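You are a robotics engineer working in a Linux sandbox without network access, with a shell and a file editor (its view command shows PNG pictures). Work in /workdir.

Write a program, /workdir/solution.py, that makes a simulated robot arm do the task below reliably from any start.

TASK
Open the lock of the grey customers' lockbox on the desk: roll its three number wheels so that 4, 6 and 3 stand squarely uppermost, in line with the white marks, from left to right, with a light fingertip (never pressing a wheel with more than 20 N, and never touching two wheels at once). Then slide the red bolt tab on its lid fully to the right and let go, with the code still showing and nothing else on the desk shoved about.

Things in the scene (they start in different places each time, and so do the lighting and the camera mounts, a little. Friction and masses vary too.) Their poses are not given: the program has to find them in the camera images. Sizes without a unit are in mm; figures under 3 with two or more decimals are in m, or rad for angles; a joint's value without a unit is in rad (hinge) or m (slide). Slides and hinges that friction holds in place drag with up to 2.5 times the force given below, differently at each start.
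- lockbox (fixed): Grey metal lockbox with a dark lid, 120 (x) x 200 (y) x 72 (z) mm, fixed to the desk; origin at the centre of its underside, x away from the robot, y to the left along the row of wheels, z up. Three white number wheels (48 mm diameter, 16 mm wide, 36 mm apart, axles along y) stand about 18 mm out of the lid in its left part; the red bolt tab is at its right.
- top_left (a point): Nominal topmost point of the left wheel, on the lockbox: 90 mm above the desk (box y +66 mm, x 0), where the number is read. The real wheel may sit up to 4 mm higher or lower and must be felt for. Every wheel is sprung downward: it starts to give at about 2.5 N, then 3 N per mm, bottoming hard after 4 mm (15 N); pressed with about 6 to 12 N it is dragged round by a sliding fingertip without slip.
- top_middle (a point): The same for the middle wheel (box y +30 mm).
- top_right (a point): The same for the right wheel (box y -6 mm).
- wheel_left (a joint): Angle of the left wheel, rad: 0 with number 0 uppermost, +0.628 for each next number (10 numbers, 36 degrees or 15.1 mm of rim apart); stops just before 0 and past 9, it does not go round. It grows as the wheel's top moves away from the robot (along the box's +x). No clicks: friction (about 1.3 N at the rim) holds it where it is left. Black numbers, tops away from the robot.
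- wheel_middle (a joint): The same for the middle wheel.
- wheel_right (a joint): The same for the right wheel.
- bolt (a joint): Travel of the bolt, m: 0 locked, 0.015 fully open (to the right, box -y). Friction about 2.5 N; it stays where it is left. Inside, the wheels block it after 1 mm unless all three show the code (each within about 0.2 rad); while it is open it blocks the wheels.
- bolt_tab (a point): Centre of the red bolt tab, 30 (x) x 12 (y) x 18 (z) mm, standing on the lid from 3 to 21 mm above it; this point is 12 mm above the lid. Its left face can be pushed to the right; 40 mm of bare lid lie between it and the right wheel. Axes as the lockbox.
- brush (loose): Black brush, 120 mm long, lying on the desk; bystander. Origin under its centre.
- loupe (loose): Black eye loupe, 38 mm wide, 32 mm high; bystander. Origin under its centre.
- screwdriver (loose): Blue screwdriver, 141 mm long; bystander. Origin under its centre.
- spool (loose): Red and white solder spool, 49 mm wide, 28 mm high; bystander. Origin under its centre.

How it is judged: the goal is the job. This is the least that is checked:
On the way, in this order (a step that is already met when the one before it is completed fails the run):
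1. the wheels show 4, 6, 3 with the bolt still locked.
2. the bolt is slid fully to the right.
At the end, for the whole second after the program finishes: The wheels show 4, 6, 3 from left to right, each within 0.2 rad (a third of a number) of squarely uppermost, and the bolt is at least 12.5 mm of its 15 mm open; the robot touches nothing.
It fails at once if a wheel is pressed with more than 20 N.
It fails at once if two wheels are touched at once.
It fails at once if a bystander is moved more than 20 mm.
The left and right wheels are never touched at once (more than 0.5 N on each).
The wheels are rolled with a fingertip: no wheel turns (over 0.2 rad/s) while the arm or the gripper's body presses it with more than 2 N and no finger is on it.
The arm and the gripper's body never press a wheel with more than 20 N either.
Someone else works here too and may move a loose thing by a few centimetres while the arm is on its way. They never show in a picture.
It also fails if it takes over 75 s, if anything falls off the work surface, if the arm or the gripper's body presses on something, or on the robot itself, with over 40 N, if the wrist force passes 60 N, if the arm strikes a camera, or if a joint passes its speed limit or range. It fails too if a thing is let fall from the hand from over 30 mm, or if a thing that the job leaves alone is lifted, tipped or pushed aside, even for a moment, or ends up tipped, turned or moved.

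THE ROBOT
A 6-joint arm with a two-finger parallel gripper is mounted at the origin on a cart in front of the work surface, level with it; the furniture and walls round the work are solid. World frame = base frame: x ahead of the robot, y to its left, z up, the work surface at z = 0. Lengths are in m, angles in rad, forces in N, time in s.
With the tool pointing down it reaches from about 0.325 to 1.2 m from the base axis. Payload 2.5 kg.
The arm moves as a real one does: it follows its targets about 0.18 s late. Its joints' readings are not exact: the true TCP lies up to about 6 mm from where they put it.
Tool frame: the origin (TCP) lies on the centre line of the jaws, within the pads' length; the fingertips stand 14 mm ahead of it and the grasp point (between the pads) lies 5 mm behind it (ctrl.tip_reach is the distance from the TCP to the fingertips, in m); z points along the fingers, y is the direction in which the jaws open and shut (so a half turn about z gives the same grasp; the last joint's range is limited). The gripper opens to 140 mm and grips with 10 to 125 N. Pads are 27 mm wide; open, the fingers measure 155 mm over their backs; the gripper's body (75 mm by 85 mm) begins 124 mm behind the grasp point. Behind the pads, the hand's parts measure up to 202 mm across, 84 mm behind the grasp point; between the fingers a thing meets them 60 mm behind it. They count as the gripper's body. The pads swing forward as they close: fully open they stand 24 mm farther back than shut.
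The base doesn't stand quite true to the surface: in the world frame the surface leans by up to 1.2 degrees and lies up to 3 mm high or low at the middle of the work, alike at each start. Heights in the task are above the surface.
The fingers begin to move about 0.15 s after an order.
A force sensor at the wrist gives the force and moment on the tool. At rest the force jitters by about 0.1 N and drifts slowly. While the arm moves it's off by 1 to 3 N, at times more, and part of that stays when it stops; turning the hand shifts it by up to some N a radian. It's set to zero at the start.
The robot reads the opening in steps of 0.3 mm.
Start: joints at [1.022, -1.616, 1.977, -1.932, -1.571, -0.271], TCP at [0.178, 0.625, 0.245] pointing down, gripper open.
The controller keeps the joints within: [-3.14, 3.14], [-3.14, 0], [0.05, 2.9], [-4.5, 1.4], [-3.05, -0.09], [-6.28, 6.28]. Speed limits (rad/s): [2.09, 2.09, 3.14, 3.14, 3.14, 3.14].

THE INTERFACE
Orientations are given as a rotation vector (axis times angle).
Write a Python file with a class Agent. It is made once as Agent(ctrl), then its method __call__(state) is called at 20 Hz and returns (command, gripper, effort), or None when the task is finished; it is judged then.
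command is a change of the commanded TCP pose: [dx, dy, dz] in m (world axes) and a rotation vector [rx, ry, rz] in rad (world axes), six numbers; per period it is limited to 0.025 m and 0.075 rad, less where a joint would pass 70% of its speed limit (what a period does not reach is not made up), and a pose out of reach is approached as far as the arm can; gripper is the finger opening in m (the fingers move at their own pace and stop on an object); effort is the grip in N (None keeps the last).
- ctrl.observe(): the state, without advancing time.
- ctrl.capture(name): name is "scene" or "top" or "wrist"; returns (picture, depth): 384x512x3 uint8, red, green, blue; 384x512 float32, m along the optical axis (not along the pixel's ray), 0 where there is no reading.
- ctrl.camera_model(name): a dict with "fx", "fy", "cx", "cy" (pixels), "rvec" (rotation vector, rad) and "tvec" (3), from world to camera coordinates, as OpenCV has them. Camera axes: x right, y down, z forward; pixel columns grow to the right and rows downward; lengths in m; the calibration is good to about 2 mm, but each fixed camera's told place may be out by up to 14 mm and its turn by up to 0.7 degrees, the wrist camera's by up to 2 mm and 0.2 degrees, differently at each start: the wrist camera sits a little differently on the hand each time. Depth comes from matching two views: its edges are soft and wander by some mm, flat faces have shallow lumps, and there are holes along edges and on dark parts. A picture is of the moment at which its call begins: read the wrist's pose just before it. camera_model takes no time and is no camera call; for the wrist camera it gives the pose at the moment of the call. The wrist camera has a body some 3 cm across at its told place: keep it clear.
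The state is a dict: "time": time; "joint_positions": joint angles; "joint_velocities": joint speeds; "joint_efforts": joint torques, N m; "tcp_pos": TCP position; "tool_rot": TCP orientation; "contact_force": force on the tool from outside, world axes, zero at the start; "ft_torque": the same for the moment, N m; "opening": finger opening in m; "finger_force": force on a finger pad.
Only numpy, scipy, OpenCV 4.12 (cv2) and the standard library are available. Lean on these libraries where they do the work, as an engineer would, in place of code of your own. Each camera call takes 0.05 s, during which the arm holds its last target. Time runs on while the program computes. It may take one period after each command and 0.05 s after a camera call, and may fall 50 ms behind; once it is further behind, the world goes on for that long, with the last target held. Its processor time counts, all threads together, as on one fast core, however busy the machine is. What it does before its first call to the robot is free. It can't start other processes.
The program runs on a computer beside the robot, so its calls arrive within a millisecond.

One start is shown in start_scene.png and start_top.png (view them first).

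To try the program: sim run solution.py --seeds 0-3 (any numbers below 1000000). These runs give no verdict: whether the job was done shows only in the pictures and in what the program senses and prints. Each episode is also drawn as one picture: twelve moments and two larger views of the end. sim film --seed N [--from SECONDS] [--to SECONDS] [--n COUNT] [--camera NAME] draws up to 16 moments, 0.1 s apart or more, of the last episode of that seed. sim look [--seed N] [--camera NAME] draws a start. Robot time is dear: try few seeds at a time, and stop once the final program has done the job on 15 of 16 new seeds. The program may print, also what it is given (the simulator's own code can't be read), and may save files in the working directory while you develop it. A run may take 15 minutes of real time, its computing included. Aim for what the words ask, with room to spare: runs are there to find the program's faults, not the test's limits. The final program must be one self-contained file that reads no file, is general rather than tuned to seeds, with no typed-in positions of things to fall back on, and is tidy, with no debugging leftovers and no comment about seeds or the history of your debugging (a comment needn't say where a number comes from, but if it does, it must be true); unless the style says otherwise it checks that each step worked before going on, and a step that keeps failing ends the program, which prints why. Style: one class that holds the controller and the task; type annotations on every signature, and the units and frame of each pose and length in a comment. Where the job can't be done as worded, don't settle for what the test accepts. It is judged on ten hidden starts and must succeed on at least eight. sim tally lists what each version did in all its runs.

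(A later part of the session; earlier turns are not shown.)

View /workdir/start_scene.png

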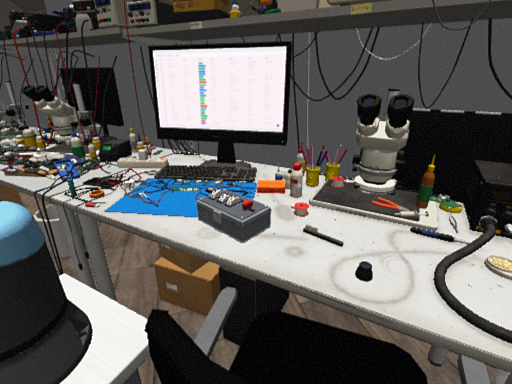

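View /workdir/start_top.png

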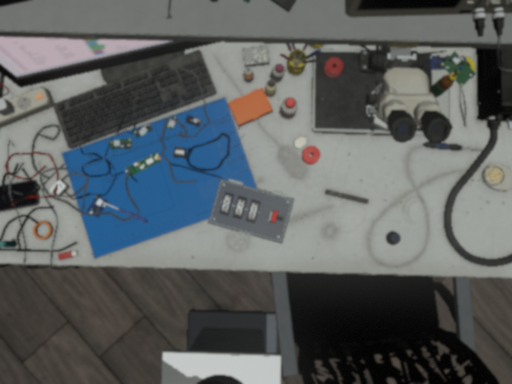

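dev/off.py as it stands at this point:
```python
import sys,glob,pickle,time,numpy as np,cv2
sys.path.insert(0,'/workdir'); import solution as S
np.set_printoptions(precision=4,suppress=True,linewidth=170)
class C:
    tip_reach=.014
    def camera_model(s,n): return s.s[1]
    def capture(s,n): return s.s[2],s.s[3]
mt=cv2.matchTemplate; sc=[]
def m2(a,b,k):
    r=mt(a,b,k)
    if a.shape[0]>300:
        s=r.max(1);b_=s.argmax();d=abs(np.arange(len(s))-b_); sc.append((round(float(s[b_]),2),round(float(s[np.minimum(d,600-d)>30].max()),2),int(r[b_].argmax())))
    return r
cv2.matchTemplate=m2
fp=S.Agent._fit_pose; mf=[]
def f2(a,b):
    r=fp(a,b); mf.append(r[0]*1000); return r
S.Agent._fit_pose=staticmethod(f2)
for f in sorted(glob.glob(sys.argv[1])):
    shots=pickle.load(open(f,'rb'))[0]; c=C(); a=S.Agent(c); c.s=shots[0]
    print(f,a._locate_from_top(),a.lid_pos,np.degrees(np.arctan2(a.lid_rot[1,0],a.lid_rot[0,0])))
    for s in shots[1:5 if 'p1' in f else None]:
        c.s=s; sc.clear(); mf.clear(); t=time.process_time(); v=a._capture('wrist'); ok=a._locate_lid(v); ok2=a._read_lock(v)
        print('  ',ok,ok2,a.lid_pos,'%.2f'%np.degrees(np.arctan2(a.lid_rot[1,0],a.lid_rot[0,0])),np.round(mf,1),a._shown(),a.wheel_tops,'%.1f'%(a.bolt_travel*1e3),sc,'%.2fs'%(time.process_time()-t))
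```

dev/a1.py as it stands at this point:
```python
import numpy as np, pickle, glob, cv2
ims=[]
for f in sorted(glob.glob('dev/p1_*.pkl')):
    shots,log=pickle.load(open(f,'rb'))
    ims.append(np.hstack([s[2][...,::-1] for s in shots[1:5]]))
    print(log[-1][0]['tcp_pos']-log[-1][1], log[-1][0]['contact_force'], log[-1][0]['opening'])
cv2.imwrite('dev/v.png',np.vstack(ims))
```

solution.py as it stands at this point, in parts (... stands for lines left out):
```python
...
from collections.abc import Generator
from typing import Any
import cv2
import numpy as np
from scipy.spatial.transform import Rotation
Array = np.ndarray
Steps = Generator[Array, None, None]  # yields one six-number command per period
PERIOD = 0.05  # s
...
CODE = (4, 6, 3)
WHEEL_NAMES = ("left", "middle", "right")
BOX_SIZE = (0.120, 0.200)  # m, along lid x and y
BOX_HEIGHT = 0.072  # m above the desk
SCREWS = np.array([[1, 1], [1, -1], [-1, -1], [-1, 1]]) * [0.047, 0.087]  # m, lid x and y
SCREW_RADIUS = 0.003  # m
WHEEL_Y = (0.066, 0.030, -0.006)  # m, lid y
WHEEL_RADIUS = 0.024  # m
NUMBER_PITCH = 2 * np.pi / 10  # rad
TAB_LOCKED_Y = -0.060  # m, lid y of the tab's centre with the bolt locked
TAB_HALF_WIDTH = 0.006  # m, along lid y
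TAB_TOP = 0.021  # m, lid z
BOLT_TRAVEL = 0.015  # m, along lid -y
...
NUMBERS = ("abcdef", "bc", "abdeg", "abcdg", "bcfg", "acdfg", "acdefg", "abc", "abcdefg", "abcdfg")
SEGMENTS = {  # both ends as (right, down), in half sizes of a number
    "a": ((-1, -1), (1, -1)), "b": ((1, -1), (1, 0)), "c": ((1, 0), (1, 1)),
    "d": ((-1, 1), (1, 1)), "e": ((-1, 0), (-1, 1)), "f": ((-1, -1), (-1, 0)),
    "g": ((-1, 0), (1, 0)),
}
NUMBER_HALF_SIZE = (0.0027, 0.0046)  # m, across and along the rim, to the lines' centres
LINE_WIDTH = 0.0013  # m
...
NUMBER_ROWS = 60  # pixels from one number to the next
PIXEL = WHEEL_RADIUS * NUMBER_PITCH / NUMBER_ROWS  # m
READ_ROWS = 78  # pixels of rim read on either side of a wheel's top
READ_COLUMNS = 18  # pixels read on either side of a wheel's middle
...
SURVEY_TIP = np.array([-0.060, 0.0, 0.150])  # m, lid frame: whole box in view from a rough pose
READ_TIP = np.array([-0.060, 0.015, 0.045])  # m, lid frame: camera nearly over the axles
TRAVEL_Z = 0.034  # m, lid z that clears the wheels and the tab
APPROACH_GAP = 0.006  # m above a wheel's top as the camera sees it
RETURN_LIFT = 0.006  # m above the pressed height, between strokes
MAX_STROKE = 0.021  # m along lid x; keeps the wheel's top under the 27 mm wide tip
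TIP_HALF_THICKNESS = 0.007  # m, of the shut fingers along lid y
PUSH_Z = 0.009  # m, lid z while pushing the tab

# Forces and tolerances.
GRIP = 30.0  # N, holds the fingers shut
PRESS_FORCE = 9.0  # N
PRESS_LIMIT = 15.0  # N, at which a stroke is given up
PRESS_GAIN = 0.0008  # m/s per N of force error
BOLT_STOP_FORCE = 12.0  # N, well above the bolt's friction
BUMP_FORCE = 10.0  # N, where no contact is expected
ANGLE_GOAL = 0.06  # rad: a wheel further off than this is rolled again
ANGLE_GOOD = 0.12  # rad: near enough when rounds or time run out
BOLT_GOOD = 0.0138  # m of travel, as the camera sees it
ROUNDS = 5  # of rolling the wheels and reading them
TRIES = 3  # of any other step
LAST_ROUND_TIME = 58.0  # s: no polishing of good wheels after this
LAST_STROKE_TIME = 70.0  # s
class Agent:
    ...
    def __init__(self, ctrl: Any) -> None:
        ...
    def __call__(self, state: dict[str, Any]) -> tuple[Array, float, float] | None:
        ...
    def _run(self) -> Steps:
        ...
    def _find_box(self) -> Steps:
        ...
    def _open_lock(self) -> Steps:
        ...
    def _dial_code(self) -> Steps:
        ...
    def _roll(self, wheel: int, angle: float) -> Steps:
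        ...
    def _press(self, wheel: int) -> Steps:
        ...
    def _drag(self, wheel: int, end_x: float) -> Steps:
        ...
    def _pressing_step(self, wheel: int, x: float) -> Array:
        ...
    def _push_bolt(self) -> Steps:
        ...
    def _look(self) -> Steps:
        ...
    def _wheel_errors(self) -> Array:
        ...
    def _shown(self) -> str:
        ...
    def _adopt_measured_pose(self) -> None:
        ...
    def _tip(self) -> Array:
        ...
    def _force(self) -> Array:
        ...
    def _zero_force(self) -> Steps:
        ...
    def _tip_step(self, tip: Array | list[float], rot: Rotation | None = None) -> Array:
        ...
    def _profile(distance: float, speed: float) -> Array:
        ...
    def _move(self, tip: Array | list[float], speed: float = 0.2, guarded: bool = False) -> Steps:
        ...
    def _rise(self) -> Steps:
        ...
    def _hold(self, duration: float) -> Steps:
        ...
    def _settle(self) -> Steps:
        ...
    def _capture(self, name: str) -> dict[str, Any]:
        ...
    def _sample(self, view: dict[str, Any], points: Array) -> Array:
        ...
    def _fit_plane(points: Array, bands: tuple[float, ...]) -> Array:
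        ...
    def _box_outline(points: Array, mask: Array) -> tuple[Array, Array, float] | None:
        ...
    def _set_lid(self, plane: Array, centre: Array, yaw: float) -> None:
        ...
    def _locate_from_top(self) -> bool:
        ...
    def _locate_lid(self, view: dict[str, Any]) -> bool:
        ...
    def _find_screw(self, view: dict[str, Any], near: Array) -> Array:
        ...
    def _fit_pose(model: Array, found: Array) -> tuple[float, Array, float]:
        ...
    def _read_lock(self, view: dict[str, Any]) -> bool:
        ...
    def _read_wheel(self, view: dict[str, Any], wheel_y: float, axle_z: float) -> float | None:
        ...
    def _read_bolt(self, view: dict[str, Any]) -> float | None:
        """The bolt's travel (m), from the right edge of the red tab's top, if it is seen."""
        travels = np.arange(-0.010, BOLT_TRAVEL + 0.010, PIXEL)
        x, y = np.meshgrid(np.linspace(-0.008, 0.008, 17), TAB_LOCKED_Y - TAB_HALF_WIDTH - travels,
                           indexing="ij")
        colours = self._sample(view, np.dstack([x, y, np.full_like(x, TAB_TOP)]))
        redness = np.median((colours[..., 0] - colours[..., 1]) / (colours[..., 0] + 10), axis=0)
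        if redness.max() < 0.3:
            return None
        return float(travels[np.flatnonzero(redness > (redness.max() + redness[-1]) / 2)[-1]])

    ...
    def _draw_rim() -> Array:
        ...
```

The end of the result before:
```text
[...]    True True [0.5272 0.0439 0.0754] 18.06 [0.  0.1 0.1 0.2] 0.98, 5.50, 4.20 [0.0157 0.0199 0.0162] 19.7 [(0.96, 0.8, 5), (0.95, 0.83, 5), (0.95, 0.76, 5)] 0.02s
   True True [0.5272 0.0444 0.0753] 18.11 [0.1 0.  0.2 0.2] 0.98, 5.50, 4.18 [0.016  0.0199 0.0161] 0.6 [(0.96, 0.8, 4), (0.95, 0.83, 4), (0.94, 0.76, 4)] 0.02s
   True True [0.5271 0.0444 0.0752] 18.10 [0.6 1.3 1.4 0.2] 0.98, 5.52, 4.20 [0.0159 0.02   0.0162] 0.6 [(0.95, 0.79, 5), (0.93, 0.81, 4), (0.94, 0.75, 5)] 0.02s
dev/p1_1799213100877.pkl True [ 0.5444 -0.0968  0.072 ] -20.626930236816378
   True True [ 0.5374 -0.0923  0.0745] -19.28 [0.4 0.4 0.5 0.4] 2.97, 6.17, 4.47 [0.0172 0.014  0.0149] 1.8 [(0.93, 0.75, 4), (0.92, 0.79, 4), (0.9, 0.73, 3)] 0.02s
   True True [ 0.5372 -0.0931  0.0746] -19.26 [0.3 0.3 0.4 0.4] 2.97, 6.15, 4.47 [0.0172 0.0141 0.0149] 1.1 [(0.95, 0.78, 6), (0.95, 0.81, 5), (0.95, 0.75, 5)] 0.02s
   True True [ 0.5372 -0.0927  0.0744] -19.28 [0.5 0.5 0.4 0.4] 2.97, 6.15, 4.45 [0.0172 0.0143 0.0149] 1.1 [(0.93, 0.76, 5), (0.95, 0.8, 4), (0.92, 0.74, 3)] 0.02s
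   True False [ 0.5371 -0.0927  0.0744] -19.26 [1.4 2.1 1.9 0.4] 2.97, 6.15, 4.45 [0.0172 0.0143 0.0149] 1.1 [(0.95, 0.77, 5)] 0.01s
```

```bash
cd /workdir && python3 - <<'E'
s=open('solution.py').read()
s=s.replace("travels = np.arange(-0.010, BOLT_TRAVEL + 0.010, PIXEL)","travels = np.arange(-0.008, BOLT_TRAVEL + 0.004, PIXEL)")
s=s.replace("""        redness = np.median((colours[..., 0] - colours[..., 1]) / (colours[..., 0] + 10), axis=0)
        if redness.max() < 0.3:
            return None
        return float(travels[np.flatnonzero(redness > (redness.max() + redness[-1]) / 2)[-1]])
""","""        redness = (colours[..., 0] - colours[..., 1]).mean(axis=0)
        red = redness > redness.max() / 2
        if redness.max() < 30 or red[-1]:
            return None
        return float(travels[red][-1])
""")
open('solution.py','w').write(s)
E
python3 dev/off.py 'dev/p1_*.pkl' | cut -c1-130
cat > dev/hook.py <<'E'

import pickle as _p, time as _t
_A=Agent
class Agent(_A):
    def __init__(s,c):
        s.shots=[]; s.log=[]; super().__init__(c)
    def _capture(s,n):
        m=s.ctrl.camera_model(n); o=s.ctrl; box=[]
        class W:
            def camera_model(_,n): return m
            def capture(_,n):
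                r=o.capture(n); box.extend(r); return r
        s.ctrl=W(); v=super()._capture(n); s.ctrl=o
        s.shots.append((s.state,m,box[0],box[1])); return v
    def _read_lock(s,v):
        r=super()._read_lock(v); print('%.1f'%s.state['time'],r,s._shown(),np.round(s.wheel_tops*1e3,1),'bolt %.1f'%(s.bolt_travel*1e3),np.round(s.lid_pos,4),{k:round(float(z)*1e3,1) for k,z in s.pressed_z.items()}); return r
    def __call__(s,st):
        r=super().__call__(st)
        tip=(st['tcp_pos']+Rotation.from_rotvec(st['tool_rot']).apply([0,0,.014])-s.lid_pos)@s.lid_rot
        s.log.append(np.r_[st['time'],s._tip(),tip,s._force(),st['opening'],st['finger_force']])
        if r is None: _p.dump((s.shots,np.array(s.log)),open('/workdir/dev/r_%s_%d.pkl'%(TAG,_t.time()*1000),'wb'))
        return r
E
cat > dev/go.sh <<'E'
cd /workdir; (cat solution.py; echo "TAG='$1'"; cat dev/hook.py) > dev/logged.py; sim run dev/logged.py --seeds $2
E
python3 -c "import matplotlib" ; bash dev/go.sh a 0
```

```text
dev/p1_1799213098949.pkl True [ 0.5215 -0.0872  0.072 ] -16.164352416992212
   True True [ 0.5107 -0.0877  0.0756] -16.37 [0.4 0.1 0.1 0.4] 3.25, 6.80, 4.72 [0.0151 0.0165 0.0179] 0.8 [(0.91, 0.73, 4), (0.9
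   True True [ 0.5104 -0.0877  0.0753] -16.44 [0.2 0.2 0.2 0.2] 3.25, 6.82, 4.72 [0.0152 0.0167 0.0179] 0.5 [(0.96, 0.74, 4), (0.9
   True True [ 0.5106 -0.0873  0.0751] -16.33 [0.2 0.2 0.1 0.1] 3.25, 6.80, 4.70 [0.0154 0.0167 0.0179] 0.5 [(0.95, 0.74, 4), (0.9
   True False [ 0.5107 -0.0871  0.0752] -16.39 [2.1 4.7 4.6 0.2] 3.25, 6.80, 4.70 [0.0151 0.0167 0.0179] 0.5 [(0.94, 0.74, 4)] 0.0
dev/p1_1799213099115.pkl True [0.516  0.0576 0.072 ] 18.347978591918945
   True True [0.527  0.0441 0.0756] 18.12 [0.2 0.  0.2 0.2] 1.00, 5.52, 4.20 [0.0158 0.0201 0.0161] 0.8 [(0.94, 0.77, 4), (0.96, 0
   True True [0.5272 0.0439 0.0754] 18.06 [0.  0.1 0.1 0.2] 0.98, 5.50, 4.20 [0.0157 0.0199 0.0162] 0.5 [(0.96, 0.8, 5), (0.95, 0.
   True True [0.5272 0.0444 0.0753] 18.11 [0.1 0.  0.2 0.2] 0.98, 5.50, 4.18 [0.016  0.0199 0.0161] 0.5 [(0.96, 0.8, 4), (0.95, 0.
   True True [0.5271 0.0444 0.0752] 18.10 [0.6 1.3 1.4 0.2] 0.98, 5.52, 4.20 [0.0159 0.02   0.0162] 0.3 [(0.95, 0.79, 5), (0.93, 0
dev/p1_1799213100877.pkl True [ 0.5444 -0.0968  0.072 ] -20.626930236816378
   True True [ 0.5374 -0.0923  0.0745] -19.28 [0.4 0.4 0.5 0.4] 2.97, 6.17, 4.47 [0.0172 0.014  0.0149] 1.6 [(0.93, 0.75, 4), (0.9
   True True [ 0.5372 -0.0931  0.0746] -19.26 [0.3 0.3 0.4 0.4] 2.97, 6.15, 4.47 [0.0172 0.0141 0.0149] 0.8 [(0.95, 0.78, 6), (0.9
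   True True [ 0.5372 -0.0927  0.0744] -19.28 [0.5 0.5 0.4 0.4] 2.97, 6.15, 4.45 [0.0172 0.0143 0.0149] 0.8 [(0.93, 0.76, 5), (0.9
   True False [ 0.5371 -0.0927  0.0744] -19.26 [1.4 2.1 1.9 0.4] 2.97, 6.15, 4.45 [0.0172 0.0143 0.0149] 0.8 [(0.95, 0.77, 5)] 0.0
seed 0: ran (41.2 s)
  peaks (forces smoothed over 0.04 s; joint_speed as a share of its limit): {'wrist_N': 19.19, 'joint_speed': 0.49}
  printed:
    4.9 True 2.97, 6.17, 4.47 [17.3 14.  15.1] bolt 0.8 [ 0.5371 -0.0932  0.0746] {}
    21.1 True 3.68, 6.03, 3.40 [17.1 14.  15. ] bolt 0.8 [ 0.5372 -0.0931  0.0746] {0: 18.6, 1: 9.7, 2: 16.7}
    31.4 True 4.00, 6.03, 3.08 [17.3 14.  15.1] bolt 0.8 [ 0.5373 -0.0931  0.0746] {0: 12.9, 1: 9.7, 2: 12.7}
    39.9 True 4.02, 6.03, 3.08 [17.2 14.  15.1] bolt 15.6 [ 0.5372 -0.0931  0.0746] {0: 12.9, 1: 9.7, 2: 12.7}
    Lock open: wheels read 4.02, 6.03, 3.08, bolt 15.6 mm.
seed 0 drawn, picture: /workdir/pics/film_8_0.png
1 run
Traceback (most recent call last):
  File "<string>", line 1, in <module>
    import matplotlib
ModuleNotFoundError: No module named 'matplotlib'
```

```bash
cd /workdir && cat > dev/pl.py <<'E'
import sys,glob,pickle,numpy as np,cv2
ims=[]
for f in sorted(glob.glob(sys.argv[1])):
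    L=pickle.load(open(f,'rb'))[1]; t0,t1=(float(sys.argv[2]),float(sys.argv[3])) if len(sys.argv)>2 else (4,L[-1,0])
    L=L[(L[:,0]>=t0)&(L[:,0]<=t1)]
    W=1900
    def panel(cols,lo,hi,step,H,sc=1):
        im=np.full((H,W,3),255,'u1'); Y=lambda v:(H-(v-lo)/(hi-lo)*H); X=lambda t:(t-t0)/(t1-t0)*W
        for v in np.arange(np.ceil(lo/step)*step,hi,step): cv2.line(im,(0,int(Y(v))),(W,int(Y(v))),(220,)*3); cv2.putText(im,'%g'%v,(0,int(Y(v))),0,.4,(0,0,0))
        for t in range(int(t0)+1,int(t1)+1): cv2.line(im,(int(X(t)),0),(int(X(t)),H),(230,)*3); cv2.putText(im,str(t),(int(X(t)),10),0,.35,(0,0,0))
        for c,col in cols: cv2.polylines(im,[np.c_[X(L[:,0]),Y(L[:,c]*sc)].astype('i4')],False,col,1,cv2.LINE_AA)
        im[-1]=0; return im
    ims+= [panel([(1,(180,180,255)),(4,(0,0,255)),(3,(255,180,180)),(6,(255,0,0))],-15,36,5,300,1e3),panel([(7,(0,0,255)),(8,(0,160,0)),(9,(255,0,0))],-8,22,4,260)]
cv2.imwrite('dev/v.png',np.vstack(ims))
E
python3 dev/pl.py 'dev/r_a_*' 5 41
python3 - <<'E'
import glob,pickle,numpy as np
np.set_printoptions(precision=2,suppress=True,linewidth=170,threshold=100000)
L=pickle.load(open(glob.glob('/workdir/dev/r_a_*')[0],'rb'))[1]; L[:,1:7]*=1e3; L[:,10]*=1e3
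print(L[(L[:,0]>6)&(L[:,0]<10.5)])
print(L[(L[:,0]>34)&(L[:,0]<38.5)][::2])
E
```

View /workdir/dev/v.png

View /workdir/pics/film_8_0.png

```text
[[ 6.05 -7.79 66.   25.27 -8.51 65.08 33.03  9.73 -7.44  0.48  0.    0.  ]
 [ 6.1  -7.79 66.   23.78 -8.18 65.46 31.64  9.75 -6.94  0.45  0.    0.  ]
 [ 6.15 -7.79 66.   23.25 -7.99 65.7  29.94  9.64 -7.41  0.28  0.    0.  ]
 [ 6.2  -7.79 66.   23.25 -7.85 65.77 28.16  9.67 -7.51  0.19  0.    0.  ]
 [ 6.25 -7.79 66.   23.25 -7.87 65.86 26.51  9.43 -7.79 -0.14  0.    0.  ]
 [ 6.3  -7.79 66.   23.25 -7.82 65.87 25.3   9.47 -7.92 -0.28  0.    0.  ]
 [ 6.35 -7.79 66.   23.25 -7.89 65.89 24.4   9.58 -7.45  0.13  0.    0.  ]
 [ 6.4  -7.79 66.   23.25 -7.82 65.94 23.93  9.68 -7.54 -0.24  0.    0.  ]
 [ 6.45 -7.79 66.   23.25 -7.82 65.91 23.62  9.59 -7.37 -0.04  0.    0.  ]
 [ 6.5  -7.79 66.   23.25 -7.75 65.97 23.47  9.62 -7.33  0.02  0.    0.  ]
 [ 6.55 -7.79 66.   23.25 -7.78 65.94 23.33  9.66 -7.6   0.05  0.    0.  ]
 [ 6.6  -7.79 66.   22.89 -7.72 65.93 23.33  0.03  0.03  0.04  0.    0.  ]
 [ 6.65 -7.79 66.   22.53 -7.76 65.96 23.26 -0.04  0.05 -0.15  0.    0.  ]
 [ 6.7  -7.79 66.   22.18 -7.77 65.93 23.18  0.07  0.19  0.16  0.    0.  ]
 [ 6.75 -7.79 66.   21.83 -7.71 65.93 23.05  0.09  0.27  0.31  0.    0.  ]
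 [ 6.8  -7.79 66.   21.48 -7.69 65.91 22.87 -0.13  0.11  0.15  0.    0.  ]
 [ 6.85 -7.79 66.   21.13 -7.71 65.93 22.57  0.24  0.14  0.24  0.    0.  ]
 [ 6.9  -7.79 66.   20.79 -7.75 65.95 22.25 -0.29 -0.09  0.45  0.    0.01]
 [ 6.95 -7.79 66.   20.49 -7.75 65.95 21.92 -0.31  0.2   1.67  0.    0.62]
 [ 7.   -7.79 66.   20.22 -7.61 65.95 21.69 -0.62  0.36  2.12  0.    0.94]
 [ 7.05 -7.79 66.   19.97 -7.61 65.95 21.41 -0.56 -0.07  2.87 -0.    1.27]
 [ 7.1  -7.79 66.   19.75 -7.58 65.94 21.1  -0.96  0.34  3.48 -0.    1.59]
 [ 7.15 -7.79 66.   19.55 -7.54 65.93 20.85 -1.21  0.21  4.07 -0.    1.91]
 [ 7.2  -7.79 66.   19.38 -7.51 65.94 20.61 -1.45  0.24  4.59 -0.    2.23]
 [ 7.25 -7.79 66.   19.22 -7.51 65.92 20.38 -1.7   0.16  4.94 -0.    2.53]
 [ 7.3  -7.79 66.   19.08 -7.47 65.93 20.17 -1.75  0.17  5.64 -0.    2.81]
 [ 7.35 -7.79 66.   18.98 -7.46 65.94 19.97 -1.56  0.36  6.4  -0.    2.97]
 [ 7.4  -7.79 66.   18.89 -7.39 65.91 19.87 -1.61  0.06  6.7  -0.    3.11]
 [ 7.45 -7.79 66.   18.8  -7.34 65.97 19.73 -1.48  0.15  6.94 -0.    3.22]
 [ 7.5  -7.79 66.   18.73 -7.35 65.9  19.58 -1.41 -0.05  7.17 -0.    3.33]
 [ 7.55 -7.79 66.   18.67 -7.29 65.92 19.5  -1.41  0.17  7.5  -0.    3.41]
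 [ 7.6  -7.79 66.   18.61 -7.28 65.93 19.41 -1.43  0.09  7.58 -0.    3.49]
 [ 7.65 -7.41 66.   18.56 -7.27 65.92 19.36 -1.34  0.02  7.8  -0.    3.55]
 [ 7.7  -6.3  66.   18.52 -7.21 65.94 19.29 -1.37  0.1   7.91 -0.    3.61]
 [ 7.75 -4.58 66.   18.48 -7.17 65.92 19.2  -1.58  0.16  7.93 -0.    3.65]
 [ 7.8  -2.41 66.   18.44 -6.9  65.9  19.14 -1.36  0.44  8.08 -0.    3.67]
 [ 7.85 -0.   66.   18.4  -6.31 65.94 19.12 -1.3   0.14  7.99 -0.    3.63]
 [ 7.9   2.41 66.   18.35 -5.26 65.89 19.08 -1.44  0.46  7.8  -0.    3.49]
 [ 7.95  4.58 66.   18.28 -3.8  65.94 19.08 -1.19  0.23  7.08 -0.    3.22]
 [ 8.    6.3  66.   18.15 -2.06 65.94 18.98 -1.21 -0.11  5.91 -0.    2.81]
 [ 8.05  7.41 66.   17.96 -0.13 65.96 18.88 -1.09  0.51  4.13 -0.    2.28]
 [ 8.1   7.79 66.   17.74  1.77 65.94 18.69 -1.08  0.49  3.49 -0.    1.69]
 [ 8.15  7.79 66.   17.45  3.46 65.96 18.45 -1.92 -0.11  1.92 -0.    1.02]
 [ 8.2   7.79 66.   17.16  4.85 65.92 18.17 -1.86  0.13  1.59 -0.    0.97]
 [ 8.25  7.79 66.   16.89  5.99 65.98 18.   -1.17 -0.23  2.21 -0.    1.02]
 [ 8.3   7.79 66.   16.61  6.71 65.92 17.78 -1.17  0.02  2.09 -0.    1.04]
 [ 8.35  7.79 66.   16.35  7.13 65.93 17.54 -1.69 -0.4   2.52 -0.    1.04]
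 [ 8.4   7.79 66.   16.9   7.44 65.95 17.28 -1.43 -0.24  2.43 -0.    1.12]
 [ 8.45  7.79 66.   18.42  7.64 65.92 17.04 -1.45  0.    2.78 -0.    1.25]
 [ 8.5   7.79 66.   20.48  7.74 65.95 16.92 -1.05  0.13  2.52 -0.    1.32]
 [ 8.55  7.79 66.   22.55  7.79 65.91 17.09 -1.3  -0.1   1.84 -0.    1.11]
 [ 8.6   7.79 66.   24.06  7.7  65.95 17.68  0.02 -0.12 -0.41 -0.    0.  ]
 [ 8.65  7.79 66.   24.61  7.74 65.95 18.81  0.16 -0.74 -0.72 -0.    0.  ]
 [ 8.7   7.79 66.   24.61  7.73 65.93 20.17  0.04 -0.29  0.02 -0.    0.  ]
 [ 8.75  7.79 66.   24.61  7.81 65.93 21.58  0.25  0.27  0.12 -0.    0.  ]
 [ 8.8   7.79 66.   25.08  7.87 65.95 22.72  0.19  0.17  0.05 -0.    0.  ]
 [ 8.85  7.79 66.   26.38  7.89 65.93 23.43 -0.23  0.17 -0.25 -0.    0.  ]
 [ 8.9   7.79 66.   28.26  7.88 65.93 24.   -0.11 -0.07 -0.26 -0.    0.  ]
 [ 8.95  7.79 66.   30.35  7.82 65.94 24.51 -0.52 -0.25 -0.4  -0.    0.  ]
 [ 9.    7.79 66.   32.23  7.77 65.96 25.29 -0.03 -0.27 -0.14 -0.    0.  ]
 [ 9.05  7.79 66.   33.54  7.76 65.93 26.52 -0.3  -0.54 -0.26 -0.    0.  ]
 [ 9.1   7.79 66.   34.    7.78 65.95 28.01 -0.39 -0.15 -0.19 -0.    0.  ]
 [ 9.15  7.7  65.48 34.    7.81 65.96 29.61  0.19  0.03  0.08 -0.    0.  ]
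 [ 9.2   7.42 63.94 34.    7.86 65.94 31.06  0.17 -0.22 -0.03 -0.    0.  ]
 [ 9.25  6.97 61.47 34.    7.93 65.75 32.17 -0.03  0.16  0.34 -0.    0.  ]
 [ 9.3   6.38 58.23 34.    7.84 65.47 32.9   0.08  0.22  0.03 -0.    0.  ]
 [ 9.35  5.68 54.38 34.    7.64 64.66 33.32  0.34  0.56 -0.02 -0.    0.  ]
 [ 9.4   4.92 50.17 34.    7.41 63.18 33.62 -0.21  0.38  0.38 -0.    0.  ]
 [ 9.45  4.13 45.83 34.    7.05 61.02 33.8   0.06  0.59  0.25 -0.    0.  ]
 [ 9.5   3.37 41.62 34.    6.53 58.28 33.92 -0.29  0.34 -0.06 -0.    0.  ]
 [ 9.55  2.67 37.77 34.    5.88 54.94 33.9   0.29  0.42 -0.4  -0.    0.  ]
 [ 9.6   2.08 34.53 34.    5.24 51.22 33.96  0.94  0.03  0.95 -0.    0.  ]
 [ 9.65  1.63 32.06 34.    4.51 47.36 33.94  0.75 -0.41  0.21 -0.    0.  ]
 [ 9.7   1.35 30.52 34.    3.84 43.59 33.99  0.08  0.02 -0.12 -0.    0.  ]
 [ 9.75  1.26 30.   34.    3.27 40.03 34.03 -0.01 -0.63 -0.07 -0.    0.  ]
 [ 9.8   1.26 30.   33.47  2.62 36.95 33.98 -0.2  -0.2   0.05 -0.    0.  ]
 [ 9.85  1.26 30.   31.96  2.2  34.51 34.01 -0.04 -0.29  0.44  0.    0.  ]
 [ 9.9   1.26 30.   29.69  1.86 32.81 33.91 -0.58 -0.16 -0.04 -0.    0.  ]
 [ 9.95  1.26 30.   27.02  1.68 31.67 33.58 -0.23 -0.1   0.35 -0.    0.  ]
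 [10.    1.26 30.   24.35  1.59 31.   32.78 -0.1   0.1   0.23 -0.    0.  ]
 [10.05  1.26 30.   22.09  1.52 30.55 31.47 -0.32  0.25  0.09 -0.    0.  ]
 [10.1   1.26 30.   20.58  1.5  30.29 29.7   0.22  0.11  0.3  -0.    0.  ]
 [10.15  1.26 30.   20.05  1.46 30.13 27.6  -0.1   0.65 -0.42 -0.    0.  ]
 [10.2   1.26 30.   20.05  1.34 30.07 25.41 -0.27  0.27 -0.38 -0.    0.  ]
 [10.25  1.26 30.   20.05  1.28 30.01 23.57 -0.73 -0.05 -0.15 -0.    0.  ]
 [10.3   1.26 30.   20.05  1.23 29.98 22.24  0.18 -0.23 -0.09 -0.    0.  ]
 [10.35  1.26 30.   20.05  1.18 29.96 21.32  0.14 -0.29 -0.38 -0.    0.  ]
 [10.4   1.26 30.   20.05  1.22 29.97 20.77 -0.21  0.1  -0.06 -0.    0.  ]
 [10.45  1.26 30.   20.05  1.29 29.94 20.46 -0.1   0.19 -0.23 -0.    0.  ]]
[[ 34.05  -0.   -40.6    9.     0.01 -39.85   8.98  -0.15   0.02  -0.1   -0.     0.  ]
 [ 34.15  -0.   -41.4    9.     0.04 -40.06   8.98   0.21   0.2   -0.06  -0.     0.  ]
 [ 34.25  -0.   -42.2    9.     0.06 -40.65   8.96  -0.14  -0.19  -0.08  -0.     0.  ]
 [ 34.35  -0.   -43.     9.     0.05 -41.33   9.     0.24   0.15  -0.17  -0.     0.  ]
 [ 34.45  -0.   -43.8    9.     0.05 -42.07   8.96  -0.09  -0.08  -0.21  -0.     0.  ]
 [ 34.55  -0.   -44.6    9.     0.08 -42.85   8.98  -0.22   0.1    0.05  -0.     0.  ]
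 [ 34.65  -0.   -45.4    9.     0.06 -43.68   8.98  -0.01   0.06   0.12  -0.     0.  ]
 [ 34.75  -0.   -46.2    9.     0.09 -44.46   9.01   0.05   0.28   0.1   -0.     0.  ]
 [ 34.85  -0.   -47.     9.     0.03 -45.26   8.97  -0.04   0.44  -0.18  -0.     0.  ]
 [ 34.95   0.   -47.8    9.     0.08 -46.05   8.99   0.1   -0.01  -0.17  -0.     0.  ]
 [ 35.05   0.   -48.6    9.     0.06 -46.87   8.99   0.03   0.09  -0.41  -0.     0.  ]
 [ 35.15   0.   -49.4    9.     0.05 -47.68   8.97   0.23  -0.07  -0.36  -0.     0.  ]
 [ 35.25   0.   -50.2    9.     0.02 -48.46   8.96  -0.21  -0.1    0.14  -0.     0.  ]
 [ 35.35   0.   -51.     9.     0.09 -49.25   8.99  -0.01   0.05   0.21  -0.     0.  ]
 [ 35.45   0.   -51.8    9.     0.03 -49.89   8.92  -0.14   4.13   0.67  -0.     2.1 ]
 [ 35.55   0.   -52.6    9.     0.03 -50.5    8.94  -0.05   4.92   1.2   -0.     2.51]
 [ 35.65   0.   -53.4    9.     0.06 -51.32   8.97  -0.11   5.03   1.04  -0.     2.51]
 [ 35.75   0.   -54.2    9.     0.03 -52.11   8.93  -0.22   5.09   0.97  -0.     2.51]
 [ 35.85   0.   -55.     9.     0.04 -52.9    8.96  -0.37   5.1    1.21  -0.     2.51]
 [ 35.95   0.   -55.8    9.     0.01 -53.71   8.94  -0.38   5.25   1.57  -0.     2.51]
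 [ 36.05   0.   -56.6    9.     0.06 -54.49   8.97  -0.19   5.02   1.71  -0.     2.51]
 [ 36.15   0.   -57.4    9.     0.07 -55.29   8.99  -0.63   4.95   1.76  -0.     2.51]
 [ 36.25   0.   -58.2    9.     0.07 -56.1    9.    -0.28   5.17   1.72  -0.     2.51]
 [ 36.35  -0.   -59.     9.     0.06 -56.9    8.99  -0.48   4.63   1.77  -0.     2.51]
 [ 36.45  -0.   -59.8    9.     0.06 -57.71   9.02  -0.47   4.94   1.72  -0.     2.51]
 [ 36.55  -0.   -60.6    9.     0.05 -58.52   8.98  -0.26   5.24   1.92  -0.     2.51]
 [ 36.65  -0.   -61.4    9.     0.06 -59.28   8.97  -0.59   5.04   1.71  -0.     2.51]
 [ 36.75  -0.   -62.2    9.     0.06 -60.06   9.    -0.82   5.03   1.97  -0.     2.51]
 [ 36.85  -0.   -63.     9.     0.07 -60.92   9.    -0.77   5.03   2.38  -0.     2.51]
 [ 36.95  -0.   -63.8    9.     0.04 -61.71   8.99  -0.39   5.58   2.47  -0.     2.51]
 [ 37.05  -0.   -64.6    9.     0.07 -62.52   9.01  -0.44   5.02   2.32  -0.     2.51]
 [ 37.15  -0.   -65.4    9.     0.07 -63.35   9.03  -0.79   5.01   2.58  -0.     2.51]
 [ 37.25  -0.   -66.2    9.     0.07 -64.12   9.01  -0.61   4.96   2.53  -0.     2.51]
 [ 37.35  -0.   -67.     9.     0.09 -64.92   9.02  -0.81   5.08   2.67  -0.     2.51]
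 [ 37.45  -0.   -67.8    9.     0.01 -65.45   8.95  -0.85  11.15   4.13  -0.     5.57]
 [ 37.55  -0.   -65.91   9.     0.12 -65.82   9.01  -0.7   17.03   6.02  -0.     8.63]
 [ 37.65  -0.   -61.68   9.     0.04 -65.71   8.93  -1.08  16.64   6.68  -0.     8.49]
 [ 37.75  -0.   -58.29   9.     0.07 -64.8    9.    -0.42   1.22   1.6   -0.     0.84]
 [ 37.85   0.   -57.8    9.61   0.08 -62.3    9.01  -0.39  -0.27   0.1   -0.     0.  ]
 [ 37.95   0.   -57.8   14.15  -0.02 -59.74   9.04   0.26   0.34   0.03  -0.     0.  ]
 [ 38.05   0.   -57.8   21.5   -0.08 -58.53  10.35  -0.33  -0.09  -0.9   -0.     0.  ]
 [ 38.15   0.   -57.8   28.85  -0.06 -58.06  14.28  -0.43   0.    -0.7   -0.     0.  ]
 [ 38.25   0.   -57.8   33.39  -0.02 -57.95  20.34  -0.51  -0.59  -0.16  -0.     0.  ]
 [ 38.35  -0.37 -57.35  34.07   0.1  -57.89  26.71  -0.     0.11   0.46  -0.     0.  ]
 [ 38.45  -3.27 -53.83  34.6    0.15 -57.83  31.08   0.13   0.     0.11  -0.     0.  ]]
```

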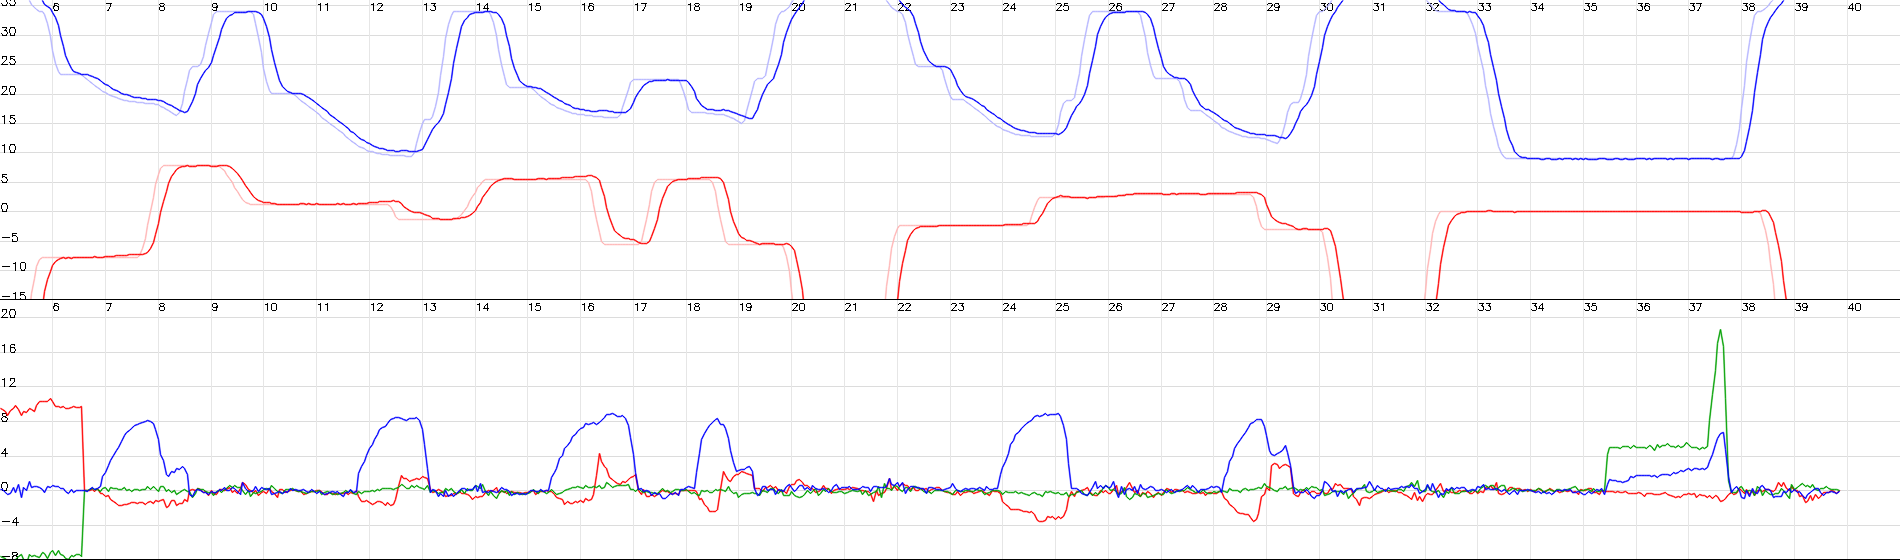

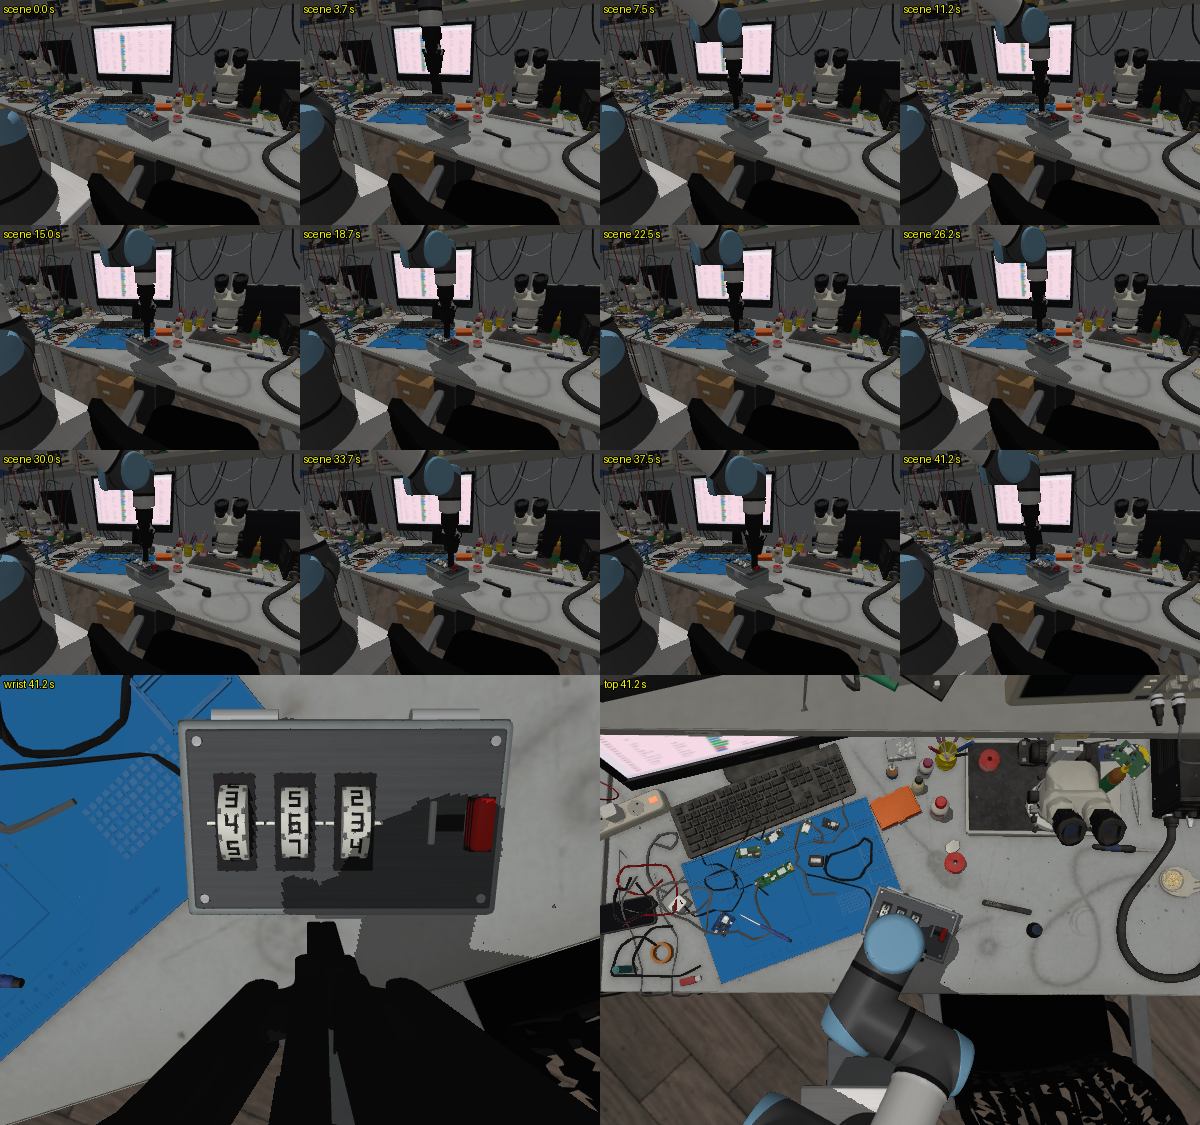

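```bash
cd /workdir && sim film --seed 0 --from 6.6 --to 8.6 --n 12 --camera wrist
```

```text
picture: /workdir/pics/part_0_0.png
```

View /workdir/pics/part_0_0.png

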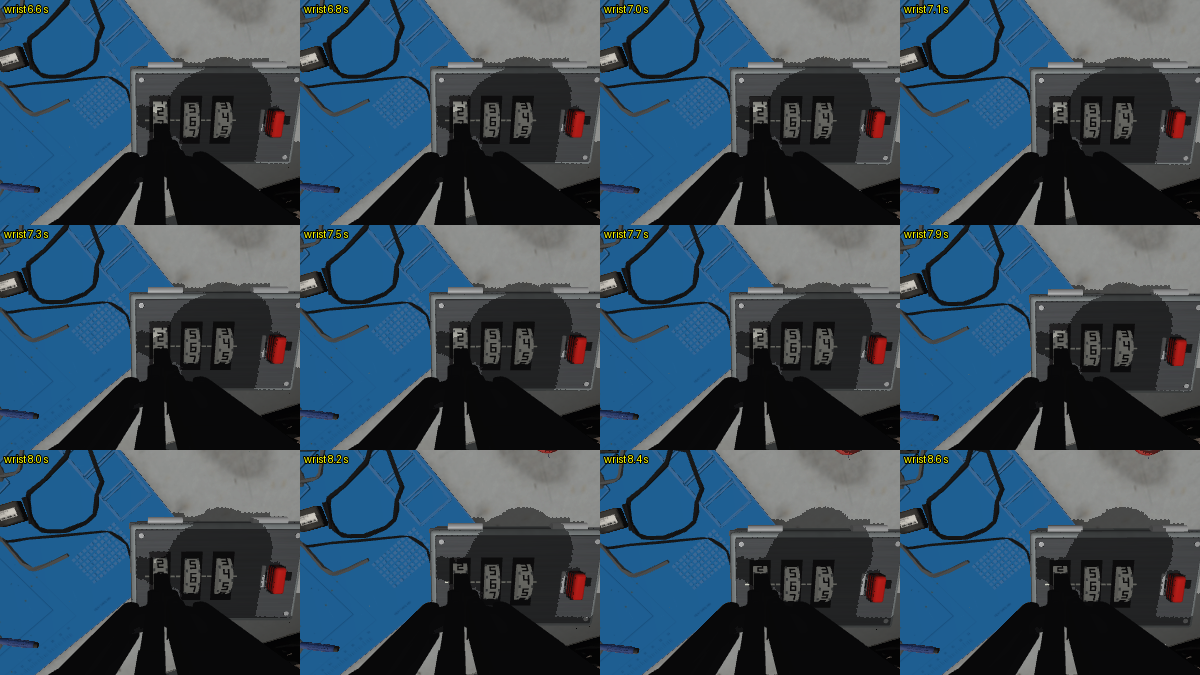

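```bash
cd /workdir && cat > dev/exp1.py <<'E'

_B=Agent
class Agent(_B):
    def __call__(s,st):
        r=super().__call__(st)
        if r is not None: s.log[-1]=s.log[-1]; s.tq=getattr(s,'tq',[]); s.tq.append(np.r_[st['time'],st['ft_torque']@s.lid_rot,st['contact_force']@s.lid_rot])
        else: np.save('/workdir/dev/tq.npy',np.array(s.tq))
        return r
    def _open_lock(s):
        for wheel,sg,n in ((0,1,5),(2,-1,4)):
            y=WHEEL_Y[wheel]; half=sg*.0075
            for i in range(n):
                if s.state['time']>66: break
                yield from s._move([-half,y,TRAVEL_Z if i%2==0 else s.wheel_tops[wheel]+.009])
                yield from s._move([-half,y,s.wheel_tops[wheel]+.009])
                yield from s._settle(); yield from s._zero_force()
                s.pressed_z.clear()
                yield from s._press(wheel)
                if i==0: s._capture('wrist')
                for x in np.linspace(-half,half,36): yield s._pressing_step(wheel,x)
                for _ in range(5): yield s._pressing_step(wheel,half)
                yield from s._move([half,y,s.wheel_tops[wheel]+.009])
                if i%2==1 or i==n-1:
                    yield from s._rise(); yield from s._look()
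E
(cat solution.py; echo "TAG='e1'"; cat dev/hook.py dev/exp1.py) | sed 's/^PRESS_FORCE = 9.0/PRESS_FORCE = 8.0/; s/^PRESS_GAIN = 0.0008/PRESS_GAIN = 0.0011/' > dev/e1.py; sim run dev/e1.py --seeds 0;  python3 dev/pl.py 'dev/r_e1_*'
```

View /workdir/dev/v.png

```text
seed 0: ran (61.4 s)
  peaks (forces smoothed over 0.04 s; joint_speed as a share of its limit): {'wrist_N': 11.33, 'joint_speed': 0.49}
  printed:
    4.9 True 2.97, 6.17, 4.47 [17.3 14.  15.1] bolt 0.8 [ 0.5371 -0.0932  0.0746] {}
    16.9 True 4.33, 6.15, 4.47 [17.2 14.1 15.1] bolt 0.8 [ 0.5372 -0.0932  0.0746] {0: 13.0}
    29.0 True 4.33, 6.15, 4.47 [17.3 14.  15. ] bolt 1.0 [ 0.5372 -0.093   0.0746] {0: 14.8}
    36.4 True 4.33, 6.17, 4.47 [17.2 14.1 15.1] bolt 1.0 [ 0.5372 -0.0929  0.0746] {0: 14.8}
    47.8 True 4.33, 6.15, 2.83 [17.3 14.1 14.9] bolt 0.8 [ 0.5372 -0.0931  0.0746] {2: 14.9}
    60.0 True 4.33, 6.17, 2.57 [17.2 13.9 14.9] bolt 1.0 [ 0.5372 -0.0929  0.0746] {2: 12.9}
    Lock open: wheels read 4.33, 6.17, 2.57, bolt 1.0 mm.
seed 0 drawn, picture: /workdir/pics/film_9_0.png
1 run
```

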